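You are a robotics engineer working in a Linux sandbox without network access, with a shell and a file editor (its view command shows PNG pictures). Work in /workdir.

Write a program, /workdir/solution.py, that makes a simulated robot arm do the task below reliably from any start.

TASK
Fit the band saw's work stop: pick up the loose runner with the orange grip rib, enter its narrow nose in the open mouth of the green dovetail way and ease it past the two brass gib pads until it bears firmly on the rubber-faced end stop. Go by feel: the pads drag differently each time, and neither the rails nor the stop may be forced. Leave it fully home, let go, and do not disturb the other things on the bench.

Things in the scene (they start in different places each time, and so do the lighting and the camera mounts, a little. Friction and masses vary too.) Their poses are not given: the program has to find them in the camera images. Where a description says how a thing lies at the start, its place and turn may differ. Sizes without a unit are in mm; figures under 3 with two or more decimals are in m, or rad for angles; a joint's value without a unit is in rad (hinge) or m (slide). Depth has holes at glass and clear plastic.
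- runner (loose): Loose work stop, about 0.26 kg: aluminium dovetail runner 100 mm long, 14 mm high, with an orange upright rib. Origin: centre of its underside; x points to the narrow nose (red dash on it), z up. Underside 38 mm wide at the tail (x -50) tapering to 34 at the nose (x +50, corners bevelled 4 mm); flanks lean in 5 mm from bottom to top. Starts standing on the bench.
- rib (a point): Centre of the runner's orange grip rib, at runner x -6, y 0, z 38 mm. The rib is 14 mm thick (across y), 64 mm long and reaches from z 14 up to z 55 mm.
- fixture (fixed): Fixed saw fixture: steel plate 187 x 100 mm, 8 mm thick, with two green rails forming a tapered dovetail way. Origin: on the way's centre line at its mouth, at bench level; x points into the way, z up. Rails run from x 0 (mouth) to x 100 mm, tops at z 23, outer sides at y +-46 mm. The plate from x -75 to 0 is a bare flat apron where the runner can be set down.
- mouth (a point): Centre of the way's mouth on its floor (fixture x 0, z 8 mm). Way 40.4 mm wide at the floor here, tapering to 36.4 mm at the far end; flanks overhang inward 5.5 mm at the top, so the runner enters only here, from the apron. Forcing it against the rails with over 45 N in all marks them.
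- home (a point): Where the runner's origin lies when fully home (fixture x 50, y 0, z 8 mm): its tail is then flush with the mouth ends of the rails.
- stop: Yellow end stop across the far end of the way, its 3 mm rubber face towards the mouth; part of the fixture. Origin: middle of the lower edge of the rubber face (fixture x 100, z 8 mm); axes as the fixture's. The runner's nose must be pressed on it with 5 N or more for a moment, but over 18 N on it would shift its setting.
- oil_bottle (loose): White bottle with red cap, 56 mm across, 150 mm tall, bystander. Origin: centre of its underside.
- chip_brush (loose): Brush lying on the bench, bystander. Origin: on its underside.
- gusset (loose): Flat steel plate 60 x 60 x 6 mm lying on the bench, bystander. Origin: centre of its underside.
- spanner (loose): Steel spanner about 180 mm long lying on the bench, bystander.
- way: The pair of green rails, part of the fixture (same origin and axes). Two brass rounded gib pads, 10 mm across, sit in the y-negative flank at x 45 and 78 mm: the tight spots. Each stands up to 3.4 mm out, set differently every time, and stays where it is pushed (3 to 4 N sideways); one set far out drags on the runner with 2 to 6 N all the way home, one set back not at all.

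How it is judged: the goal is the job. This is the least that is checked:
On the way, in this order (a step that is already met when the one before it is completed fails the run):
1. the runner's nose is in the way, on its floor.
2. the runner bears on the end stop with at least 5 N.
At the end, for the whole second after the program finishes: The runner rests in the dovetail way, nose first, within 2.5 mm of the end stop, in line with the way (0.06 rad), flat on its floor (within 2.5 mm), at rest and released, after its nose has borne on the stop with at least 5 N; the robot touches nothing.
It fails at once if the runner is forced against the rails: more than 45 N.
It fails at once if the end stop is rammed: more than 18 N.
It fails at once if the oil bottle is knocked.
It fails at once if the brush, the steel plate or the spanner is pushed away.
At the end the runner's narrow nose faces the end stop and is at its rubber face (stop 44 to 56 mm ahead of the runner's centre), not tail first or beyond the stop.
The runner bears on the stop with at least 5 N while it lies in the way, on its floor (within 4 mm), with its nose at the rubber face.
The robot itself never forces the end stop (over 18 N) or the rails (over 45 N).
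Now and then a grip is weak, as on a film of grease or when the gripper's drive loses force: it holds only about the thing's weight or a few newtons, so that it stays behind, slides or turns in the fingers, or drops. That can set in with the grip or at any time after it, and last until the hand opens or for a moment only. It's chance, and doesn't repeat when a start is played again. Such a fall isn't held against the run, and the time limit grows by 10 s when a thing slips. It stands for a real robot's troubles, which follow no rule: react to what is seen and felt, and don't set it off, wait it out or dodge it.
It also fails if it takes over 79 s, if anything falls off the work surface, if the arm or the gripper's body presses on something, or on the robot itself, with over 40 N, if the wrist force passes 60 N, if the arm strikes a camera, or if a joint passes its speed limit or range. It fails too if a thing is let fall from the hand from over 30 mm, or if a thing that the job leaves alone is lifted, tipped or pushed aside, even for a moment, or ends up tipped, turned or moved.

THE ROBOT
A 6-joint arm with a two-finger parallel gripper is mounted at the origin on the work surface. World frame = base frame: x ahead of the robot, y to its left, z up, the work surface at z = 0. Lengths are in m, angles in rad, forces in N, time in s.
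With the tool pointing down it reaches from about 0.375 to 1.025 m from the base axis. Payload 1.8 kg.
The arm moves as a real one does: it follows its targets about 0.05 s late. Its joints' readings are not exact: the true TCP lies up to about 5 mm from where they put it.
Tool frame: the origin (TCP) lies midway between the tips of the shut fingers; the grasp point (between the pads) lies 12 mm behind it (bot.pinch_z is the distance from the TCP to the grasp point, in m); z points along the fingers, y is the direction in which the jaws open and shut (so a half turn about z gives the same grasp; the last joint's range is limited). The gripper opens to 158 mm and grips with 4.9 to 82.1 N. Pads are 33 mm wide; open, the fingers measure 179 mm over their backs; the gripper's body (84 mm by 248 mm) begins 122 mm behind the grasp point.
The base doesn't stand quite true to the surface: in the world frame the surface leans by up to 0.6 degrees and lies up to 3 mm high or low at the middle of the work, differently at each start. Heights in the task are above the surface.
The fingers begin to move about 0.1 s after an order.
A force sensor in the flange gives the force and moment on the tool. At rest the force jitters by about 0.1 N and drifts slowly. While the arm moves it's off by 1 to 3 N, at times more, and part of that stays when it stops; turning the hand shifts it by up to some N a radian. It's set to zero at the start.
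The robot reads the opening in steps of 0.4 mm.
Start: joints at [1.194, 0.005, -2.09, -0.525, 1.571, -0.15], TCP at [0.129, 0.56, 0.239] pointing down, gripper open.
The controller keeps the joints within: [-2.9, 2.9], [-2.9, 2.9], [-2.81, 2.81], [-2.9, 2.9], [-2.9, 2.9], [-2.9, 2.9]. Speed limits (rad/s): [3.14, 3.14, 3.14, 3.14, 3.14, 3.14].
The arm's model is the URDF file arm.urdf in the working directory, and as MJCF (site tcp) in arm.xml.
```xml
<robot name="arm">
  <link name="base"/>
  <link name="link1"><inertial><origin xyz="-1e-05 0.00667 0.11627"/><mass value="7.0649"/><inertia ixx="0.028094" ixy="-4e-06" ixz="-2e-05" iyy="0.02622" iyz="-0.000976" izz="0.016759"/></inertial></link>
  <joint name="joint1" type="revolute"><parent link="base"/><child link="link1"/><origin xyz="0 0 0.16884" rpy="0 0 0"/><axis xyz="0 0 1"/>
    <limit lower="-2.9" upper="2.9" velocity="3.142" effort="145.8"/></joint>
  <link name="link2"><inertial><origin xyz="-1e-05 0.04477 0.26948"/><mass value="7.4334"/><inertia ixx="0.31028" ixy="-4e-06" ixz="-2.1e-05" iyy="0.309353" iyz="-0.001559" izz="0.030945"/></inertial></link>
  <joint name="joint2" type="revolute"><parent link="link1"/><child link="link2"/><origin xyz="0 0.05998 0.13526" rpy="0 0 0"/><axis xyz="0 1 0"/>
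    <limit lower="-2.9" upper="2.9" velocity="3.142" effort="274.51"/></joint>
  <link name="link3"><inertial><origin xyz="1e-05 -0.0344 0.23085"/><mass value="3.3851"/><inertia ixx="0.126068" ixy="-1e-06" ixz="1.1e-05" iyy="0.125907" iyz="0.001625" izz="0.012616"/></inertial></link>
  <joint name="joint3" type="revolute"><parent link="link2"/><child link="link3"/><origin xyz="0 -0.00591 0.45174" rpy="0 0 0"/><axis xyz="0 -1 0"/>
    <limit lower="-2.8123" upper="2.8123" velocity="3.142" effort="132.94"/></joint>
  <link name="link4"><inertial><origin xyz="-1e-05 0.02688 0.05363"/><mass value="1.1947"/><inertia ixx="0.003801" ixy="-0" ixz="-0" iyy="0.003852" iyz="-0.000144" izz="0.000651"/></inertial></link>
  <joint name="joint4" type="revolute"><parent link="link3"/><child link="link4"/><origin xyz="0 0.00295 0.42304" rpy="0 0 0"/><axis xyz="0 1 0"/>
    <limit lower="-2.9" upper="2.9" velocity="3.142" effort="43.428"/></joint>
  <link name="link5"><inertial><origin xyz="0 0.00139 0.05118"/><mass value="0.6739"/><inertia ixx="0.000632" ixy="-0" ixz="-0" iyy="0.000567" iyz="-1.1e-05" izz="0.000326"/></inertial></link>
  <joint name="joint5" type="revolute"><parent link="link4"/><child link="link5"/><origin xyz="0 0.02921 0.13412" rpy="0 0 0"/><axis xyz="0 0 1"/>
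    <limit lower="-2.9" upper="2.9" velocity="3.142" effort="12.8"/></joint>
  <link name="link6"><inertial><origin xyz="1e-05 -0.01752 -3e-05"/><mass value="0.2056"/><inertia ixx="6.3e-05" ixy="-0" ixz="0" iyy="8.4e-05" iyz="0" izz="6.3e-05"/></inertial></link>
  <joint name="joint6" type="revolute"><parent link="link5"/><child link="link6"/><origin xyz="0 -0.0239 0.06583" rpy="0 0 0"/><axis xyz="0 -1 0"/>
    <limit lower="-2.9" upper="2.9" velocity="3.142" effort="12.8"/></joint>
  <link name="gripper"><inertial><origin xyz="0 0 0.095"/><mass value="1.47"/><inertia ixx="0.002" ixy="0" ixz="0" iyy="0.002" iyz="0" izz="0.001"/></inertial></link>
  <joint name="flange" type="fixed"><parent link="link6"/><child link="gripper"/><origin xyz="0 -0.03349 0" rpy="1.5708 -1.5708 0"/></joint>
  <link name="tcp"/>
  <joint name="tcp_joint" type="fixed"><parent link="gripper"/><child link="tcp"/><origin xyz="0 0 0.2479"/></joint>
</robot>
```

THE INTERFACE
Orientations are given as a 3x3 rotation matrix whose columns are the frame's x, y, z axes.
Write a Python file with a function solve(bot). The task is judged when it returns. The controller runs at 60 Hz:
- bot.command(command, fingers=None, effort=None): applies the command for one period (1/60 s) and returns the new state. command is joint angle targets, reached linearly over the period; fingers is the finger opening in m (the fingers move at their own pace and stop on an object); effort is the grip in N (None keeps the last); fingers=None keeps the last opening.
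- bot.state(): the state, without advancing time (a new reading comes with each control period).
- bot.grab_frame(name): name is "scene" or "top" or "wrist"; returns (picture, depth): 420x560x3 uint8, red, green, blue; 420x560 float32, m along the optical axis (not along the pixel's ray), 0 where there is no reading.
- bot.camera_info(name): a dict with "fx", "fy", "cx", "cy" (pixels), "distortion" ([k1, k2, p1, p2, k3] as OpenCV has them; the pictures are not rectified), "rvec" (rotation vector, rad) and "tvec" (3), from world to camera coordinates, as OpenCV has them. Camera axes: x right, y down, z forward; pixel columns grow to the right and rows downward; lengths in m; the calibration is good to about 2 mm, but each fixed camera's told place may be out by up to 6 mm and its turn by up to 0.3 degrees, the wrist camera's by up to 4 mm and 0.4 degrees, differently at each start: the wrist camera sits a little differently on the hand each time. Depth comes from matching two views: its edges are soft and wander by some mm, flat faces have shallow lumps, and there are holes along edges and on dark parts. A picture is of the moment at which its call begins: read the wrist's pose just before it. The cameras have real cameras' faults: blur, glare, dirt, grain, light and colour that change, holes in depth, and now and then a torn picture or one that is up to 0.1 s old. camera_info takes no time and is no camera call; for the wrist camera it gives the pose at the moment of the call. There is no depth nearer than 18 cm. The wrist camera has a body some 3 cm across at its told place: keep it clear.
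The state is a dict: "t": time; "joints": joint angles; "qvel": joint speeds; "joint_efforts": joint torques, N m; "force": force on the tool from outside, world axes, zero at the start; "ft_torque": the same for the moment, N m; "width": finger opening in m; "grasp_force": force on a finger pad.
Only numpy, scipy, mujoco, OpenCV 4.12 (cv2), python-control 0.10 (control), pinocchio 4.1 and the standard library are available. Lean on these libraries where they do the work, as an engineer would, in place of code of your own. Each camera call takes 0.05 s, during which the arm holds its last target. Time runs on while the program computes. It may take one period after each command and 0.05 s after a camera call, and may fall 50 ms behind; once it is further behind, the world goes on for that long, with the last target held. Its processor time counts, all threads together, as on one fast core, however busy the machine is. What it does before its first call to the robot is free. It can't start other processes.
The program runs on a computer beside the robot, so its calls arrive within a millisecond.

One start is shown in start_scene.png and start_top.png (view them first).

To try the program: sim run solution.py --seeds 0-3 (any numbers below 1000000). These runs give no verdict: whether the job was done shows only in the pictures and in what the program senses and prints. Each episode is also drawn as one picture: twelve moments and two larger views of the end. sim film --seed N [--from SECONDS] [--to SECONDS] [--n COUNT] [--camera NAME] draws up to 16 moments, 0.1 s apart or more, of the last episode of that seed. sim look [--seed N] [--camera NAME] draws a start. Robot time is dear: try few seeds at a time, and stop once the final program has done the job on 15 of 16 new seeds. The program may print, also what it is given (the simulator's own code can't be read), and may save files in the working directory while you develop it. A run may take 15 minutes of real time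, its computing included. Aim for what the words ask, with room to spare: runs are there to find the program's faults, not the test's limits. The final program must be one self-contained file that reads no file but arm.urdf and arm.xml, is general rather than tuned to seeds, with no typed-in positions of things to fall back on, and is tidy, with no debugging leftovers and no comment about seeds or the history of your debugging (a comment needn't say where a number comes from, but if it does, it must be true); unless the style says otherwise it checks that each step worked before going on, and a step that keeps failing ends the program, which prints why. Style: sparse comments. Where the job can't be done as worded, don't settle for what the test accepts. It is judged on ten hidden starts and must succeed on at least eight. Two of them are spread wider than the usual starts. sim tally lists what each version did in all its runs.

View /workdir/start_scene.png

View /workdir/start_top.png

```bash
cd /workdir; ls -la; cat arm.xml; sim --help; nproc
```

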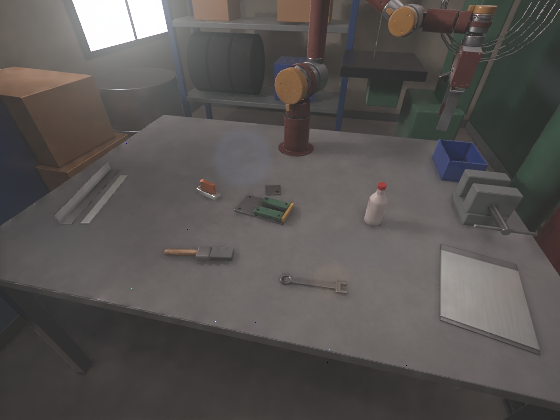

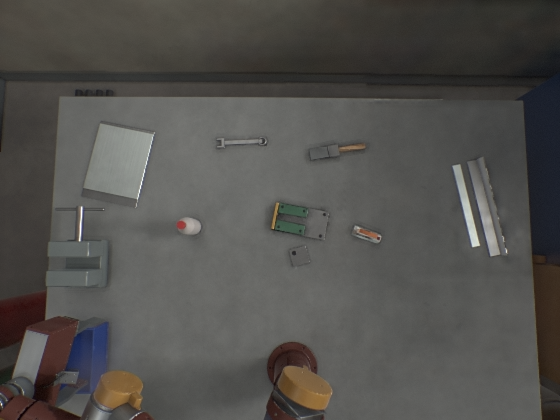

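```text
total 460
drwxr-xr-x  3 agent agent   4096 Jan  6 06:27 .
drwxr-xr-x 23 root  root    4096 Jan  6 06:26 ..
-rw-r--r--  1 agent agent   3046 Jan  1  1970 arm.urdf
-rw-r--r--  1 agent agent   2087 Jan  1  1970 arm.xml
drwxr-xr-x  2 agent agent   4096 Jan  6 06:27 pics
-rw-r--r--  1 agent agent 201732 Jan  1  1970 start_scene.png
-rw-r--r--  1 agent agent 244447 Jan  1  1970 start_top.png
<mujoco model="arm">
  <compiler angle="radian" eulerseq="XYZ"/>
  <worldbody>
    <body name="link1" pos="0 0 0.16884" euler="0 0 0">
      <joint name="joint1" axis="0 0 1" range="-2.9 2.9" armature="2.21"/>
      <inertial pos="-1e-05 0.00667 0.11627" mass="7.0649" fullinertia="0.028094 0.02622 0.016759 -4e-06 -2e-05 -0.000976"/>
      <body name="link2" pos="0 0.05998 0.13526" euler="0 0 0">
        <joint name="joint2" axis="0 1 0" range="-2.9 2.9" armature="5.34"/>
        <inertial pos="-1e-05 0.04477 0.26948" mass="7.4334" fullinertia="0.31028 0.309353 0.030945 -4e-06 -2.1e-05 -0.001559"/>
        <body name="link3" pos="0 -0.00591 0.45174" euler="0 0 0">
          <joint name="joint3" axis="0 -1 0" range="-2.8123 2.8123" armature="1.81"/>
          <inertial pos="1e-05 -0.0344 0.23085" mass="3.3851" fullinertia="0.126068 0.125907 0.012616 -1e-06 1.1e-05 0.001625"/>
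          <body name="link4" pos="0 0.00295 0.42304" euler="0 0 0">
            <joint name="joint4" axis="0 1 0" range="-2.9 2.9" armature="0.324"/>
            <inertial pos="-1e-05 0.02688 0.05363" mass="1.1947" fullinertia="0.003801 0.003852 0.000651 -0 -0 -0.000144"/>
            <body name="link5" pos="0 0.02921 0.13412" euler="0 0 0">
              <joint name="joint5" axis="0 0 1" range="-2.9 2.9" armature="0.0776"/>
              <inertial pos="0 0.00139 0.05118" mass="0.6739" fullinertia="0.000632 0.000567 0.000326 -0 -0 -1.1e-05"/>
              <body name="link6" pos="0 -0.0239 0.06583" euler="0 0 0">
                <joint name="joint6" axis="0 -1 0" range="-2.9 2.9" armature="0.0645"/>
                <inertial pos="1e-05 -0.01752 -3e-05" mass="0.2056" fullinertia="6.3e-05 8.4e-05 6.3e-05 -0 0 0"/>
                <body name="gripper" pos="0 -0.03349 0" euler="1.5708 -1.5708 0">
                  <inertial pos="0 0 0.095" mass="1.47" diaginertia="0.002 0.002 0.001"/>
                  <site name="tcp" pos="0 0 0.2479"/>
                </body>
              </body>
            </body>
          </body>
        </body>
      </body>
    </body>
  </worldbody>
</mujoco>usage: sim [-h] {run,look,film,tally} ...

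positional arguments:
  {run,look,film,tally}

options:
  -h, --help            show this help message and exit
4
```

```bash
cd /workdir; sim run --help; sim look --help; sim film --help; for s in 1 2 3 4 5 6; do sim look --seed $s --camera top; done; sim look --seed 1 --camera wrist; ls pics
```

```text
usage: sim run [-h] [--seeds SEEDS] [--film] program

positional arguments:
  program

options:
  -h, --help     show this help message and exit
  --seeds SEEDS
  --film
usage: sim look [-h] [--seed SEED] [--camera CAMERA]

options:
  -h, --help       show this help message and exit
  --seed SEED
  --camera CAMERA
usage: sim film [-h] [--seed SEED] [--from START] [--to STOP] [--n N]
                [--camera CAMERA]

options:
  -h, --help       show this help message and exit
  --seed SEED
  --from START
  --to STOP
  --n N
  --camera CAMERA
picture: /workdir/pics/look_1.png
picture: /workdir/pics/look_2.png
picture: /workdir/pics/look_3.png
picture: /workdir/pics/look_4.png
picture: /workdir/pics/look_5.png
picture: /workdir/pics/look_6.png
picture: /workdir/pics/look_7.png
look_1.png
look_2.png
look_3.png
look_4.png
look_5.png
look_6.png
look_7.png
```

```bash
cd /workdir; python3 -c "
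import cv2,numpy as np
im=[cv2.imread(f'pics/look_{i}.png') for i in range(1,8)]
print([i.shape for i in im])
cv2.imwrite('m.png',np.vstack([np.hstack(im[0:3]),np.hstack(im[3:6])]))"
```

View /workdir/m.png

View /workdir/pics/look_7.png

```text
[(420, 560, 3), (420, 560, 3), (420, 560, 3), (420, 560, 3), (420, 560, 3), (420, 560, 3), (420, 560, 3)]
```

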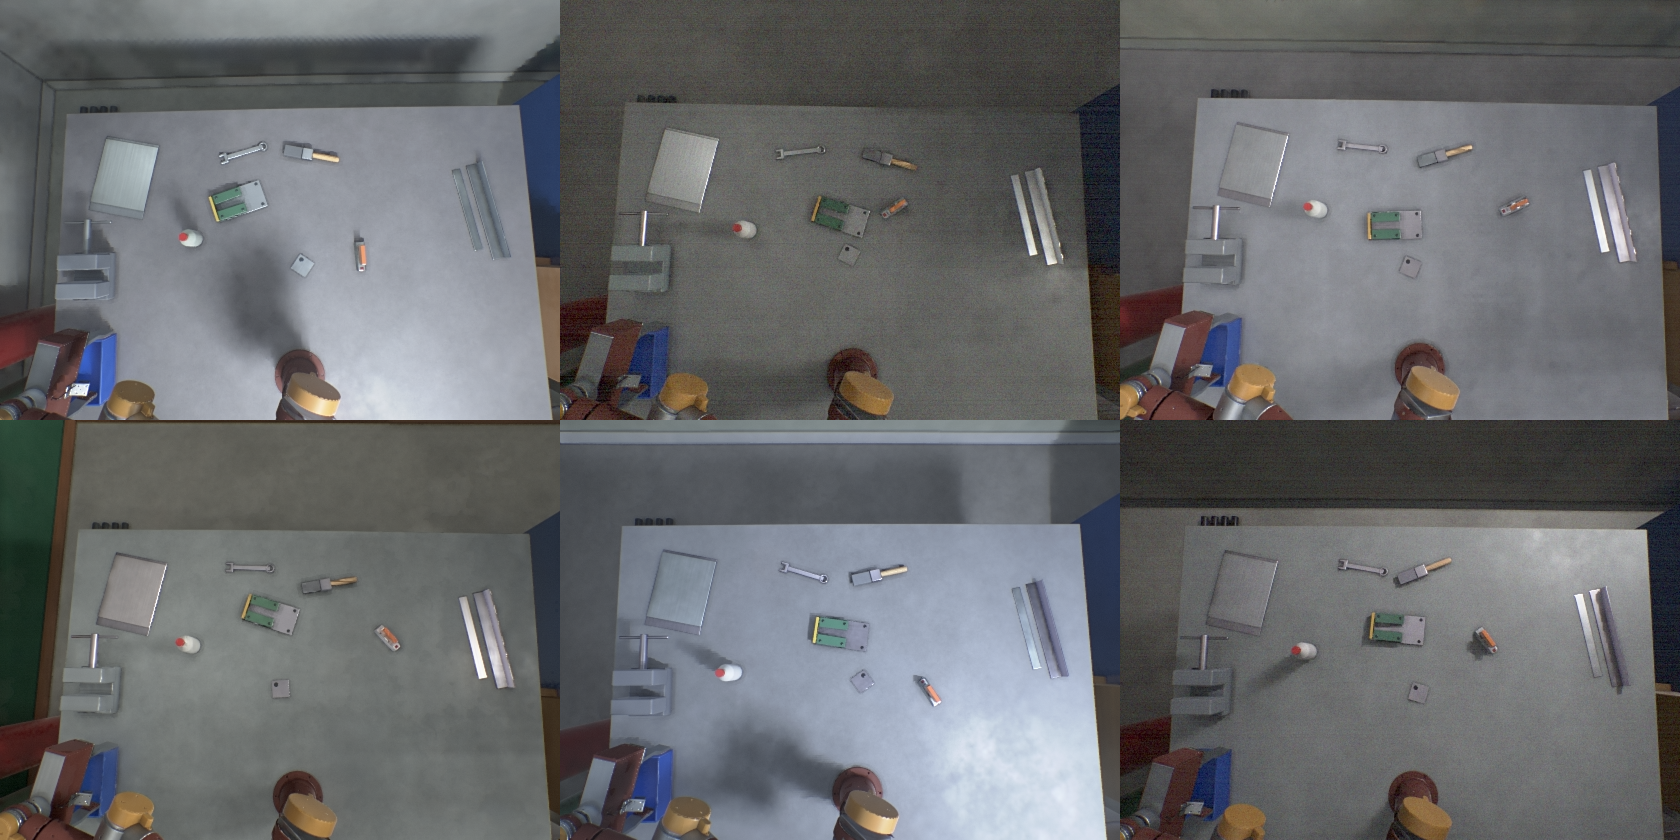

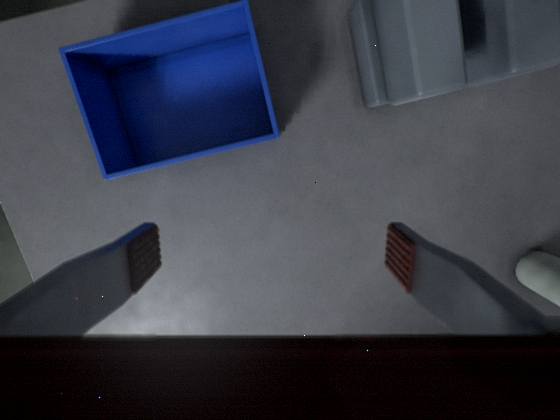

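```bash
cd /workdir; mkdir -p dev data; cat > dev/probe.py <<'E'
import numpy as np, pickle, mujoco, cv2, time
def solve(bot):
    m=mujoco.MjModel.from_xml_path('arm.xml'); d=mujoco.MjData(m)
    s=bot.state(); print(s, bot.pinch_z, [a for a in dir(bot) if a[0]!='_'])
    d.qpos[:]=s['joints']; mujoco.mj_kinematics(m,d)
    p=d.site_xpos[0]; R=d.site_xmat[0].reshape(3,3); print(p,R)
    out={}
    for c in ('top','scene','wrist'):
        i=bot.camera_info(c); out[c]=(i,bot.grab_frame(c)); print(c,i)
        Rc=cv2.Rodrigues(np.array(i['rvec']))[0]; pc=-Rc.T@np.array(i['tvec'])
        print(pc, R.T@(pc-p), R.T@Rc.T)
    pickle.dump(out,open('data/probe_%d.pkl'%(time.time()%100000),'wb'))
E
sim run dev/probe.py --seeds 2; ls data pics
```

```text
seed 2: ran (1.45 s)
  peaks (forces smoothed over 0.04 s; joint_speed as a share of its limit): {'wrist_N': 0.11, 'joint_speed': 0.0}
  printed:
    {'t': 0.0, 'joints': array([ 1.19352222,  0.00552762, -2.0904895 , -0.51828455,  1.57087382,
           -0.15047639]), 'qvel': array([-0.0035125 , -0.0009469 ,  0.00260436, -0.00012554, -0.00290358,
           -0.00157088]), 'joint_efforts': array([ 6.16118710e-02, -3.83882429e+01,  3.09759077e+01, -5.50961093e+00,
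           -1.62270080e-02, -4.79355488e-03]), 'force': array([0., 0., 0.]), 'ft_torque': array([-8.69776261e-05,  8.23128008e-04,  6.20715441e-04]), 'grasp_force': 0.0, 'width': 0.157994} 0.0115 ['PlanningError', 'camera_info', 'command', 'grab_frame', 'pinch_z', 'state']
    [0.1284458  0.55828976 0.23704958] [[ 0.22485325  0.97438909 -0.00263083]
     [ 0.97436859 -0.22486585 -0.00641901]
     [-0.0068462  -0.00112006 -0.99997594]]
    top {'fx': 342.69374999999997, 'fy': 342.26500000000004, 'cx': 286.12375, 'cy': 211.53875000000002, 'distortion': array([-0.05285,  0.06207,  0.00023,  0.00036, -0.02104]), 'rvec': array([ 2.19032587, -2.15645424,  0.14003362]), 'tvec': array([0.02028919, 0.55991461, 1.16141757])}
    [0.42838074 0.0501349  1.2152297 ] [-0.4343856   0.40542438 -0.97568381] [[-0.97095208 -0.23884771  0.01427668]
     [ 0.23891772 -0.96452408  0.11230149]
     [-0.01305275  0.11245032  0.99357161]]
    scene {'fx': 287.7, 'fy': 287.7, 'cx': 279.5, 'cy': 209.5, 'distortion': array([-0.0076,  0.0103,  0.    ,  0.    ,  0.    ]), 'rvec': array([ 1.51016176,  1.92572828, -0.92503235]), 'tvec': array([ 0.10832255, -0.31452797,  1.37764677])}
    [1.2528534  0.21058763 0.62815878] [-0.08864094  1.17335877 -0.39182601] [[ 0.89020865  0.28527554 -0.35517099]
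     [-0.4555145   0.56755736 -0.68584633]
     [ 0.00592472  0.77233187  0.63519161]]
    wrist {'fx': 341.15375, 'fy': 340.78625, 'cx': 281.90625, 'cy': 209.00125, 'distortion': array([-5.504e-02,  6.295e-02, -9.800e-04,  9.000e-05, -2.065e-02]), 'rvec': array([-2.90398713,  0.33022223,  0.03699835]), 'tvec': array([-0.00315125,  0.52944867,  0.59489647])}
    [0.14842015 0.62930632 0.4649437 ] [ 0.0721274   0.00323833 -0.22839704] [[ 3.07929501e-04 -9.77345073e-01 -2.11651868e-01]
     [ 9.99999651e-01  1.36615670e-04  8.24035917e-04]
     [-7.76452481e-04 -2.11652047e-01  9.77344774e-01]]
1 run
data:
probe_16956.pkl

pics:
look_1.png
look_2.png
look_3.png
look_4.png
look_5.png
look_6.png
look_7.png
```

```bash
cd /workdir; cat > dev/v1.py <<'E'
import pickle,glob,cv2,numpy as np
o=pickle.load(open(glob.glob('data/probe*')[0],'rb'))
i,(im,d)=o['top']
K=np.array([[i['fx'],0,i['cx']],[0,i['fy'],i['cy']],[0,0,1]])
uv=np.stack(np.meshgrid(np.arange(560.),np.arange(420.)),-1).reshape(-1,1,2)
n=cv2.undistortPoints(uv,K,i['distortion']).reshape(420,560,2)
R=cv2.Rodrigues(i['rvec'])[0]
P=(np.dstack([n,np.ones((420,560))])*d[...,None]-i['tvec'])@R
z=np.clip((P[...,2]+.02)/.09*255,0,255).astype(np.uint8); c=cv2.applyColorMap(z,cv2.COLORMAP_JET); c[d==0]=0
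a=np.vstack([im[120:280,160:400,::-1],c[120:280,160:400]])
cv2.imwrite('m.png',cv2.resize(a,None,fx=4,fy=4,interpolation=cv2.INTER_NEAREST))
print(P[290:320,200:300,2].std(),P[290:320,200:300,2].mean())
E
python3 dev/v1.py
```

View /workdir/m.png

```text
0.09899678839710643 0.00760471876654187
```

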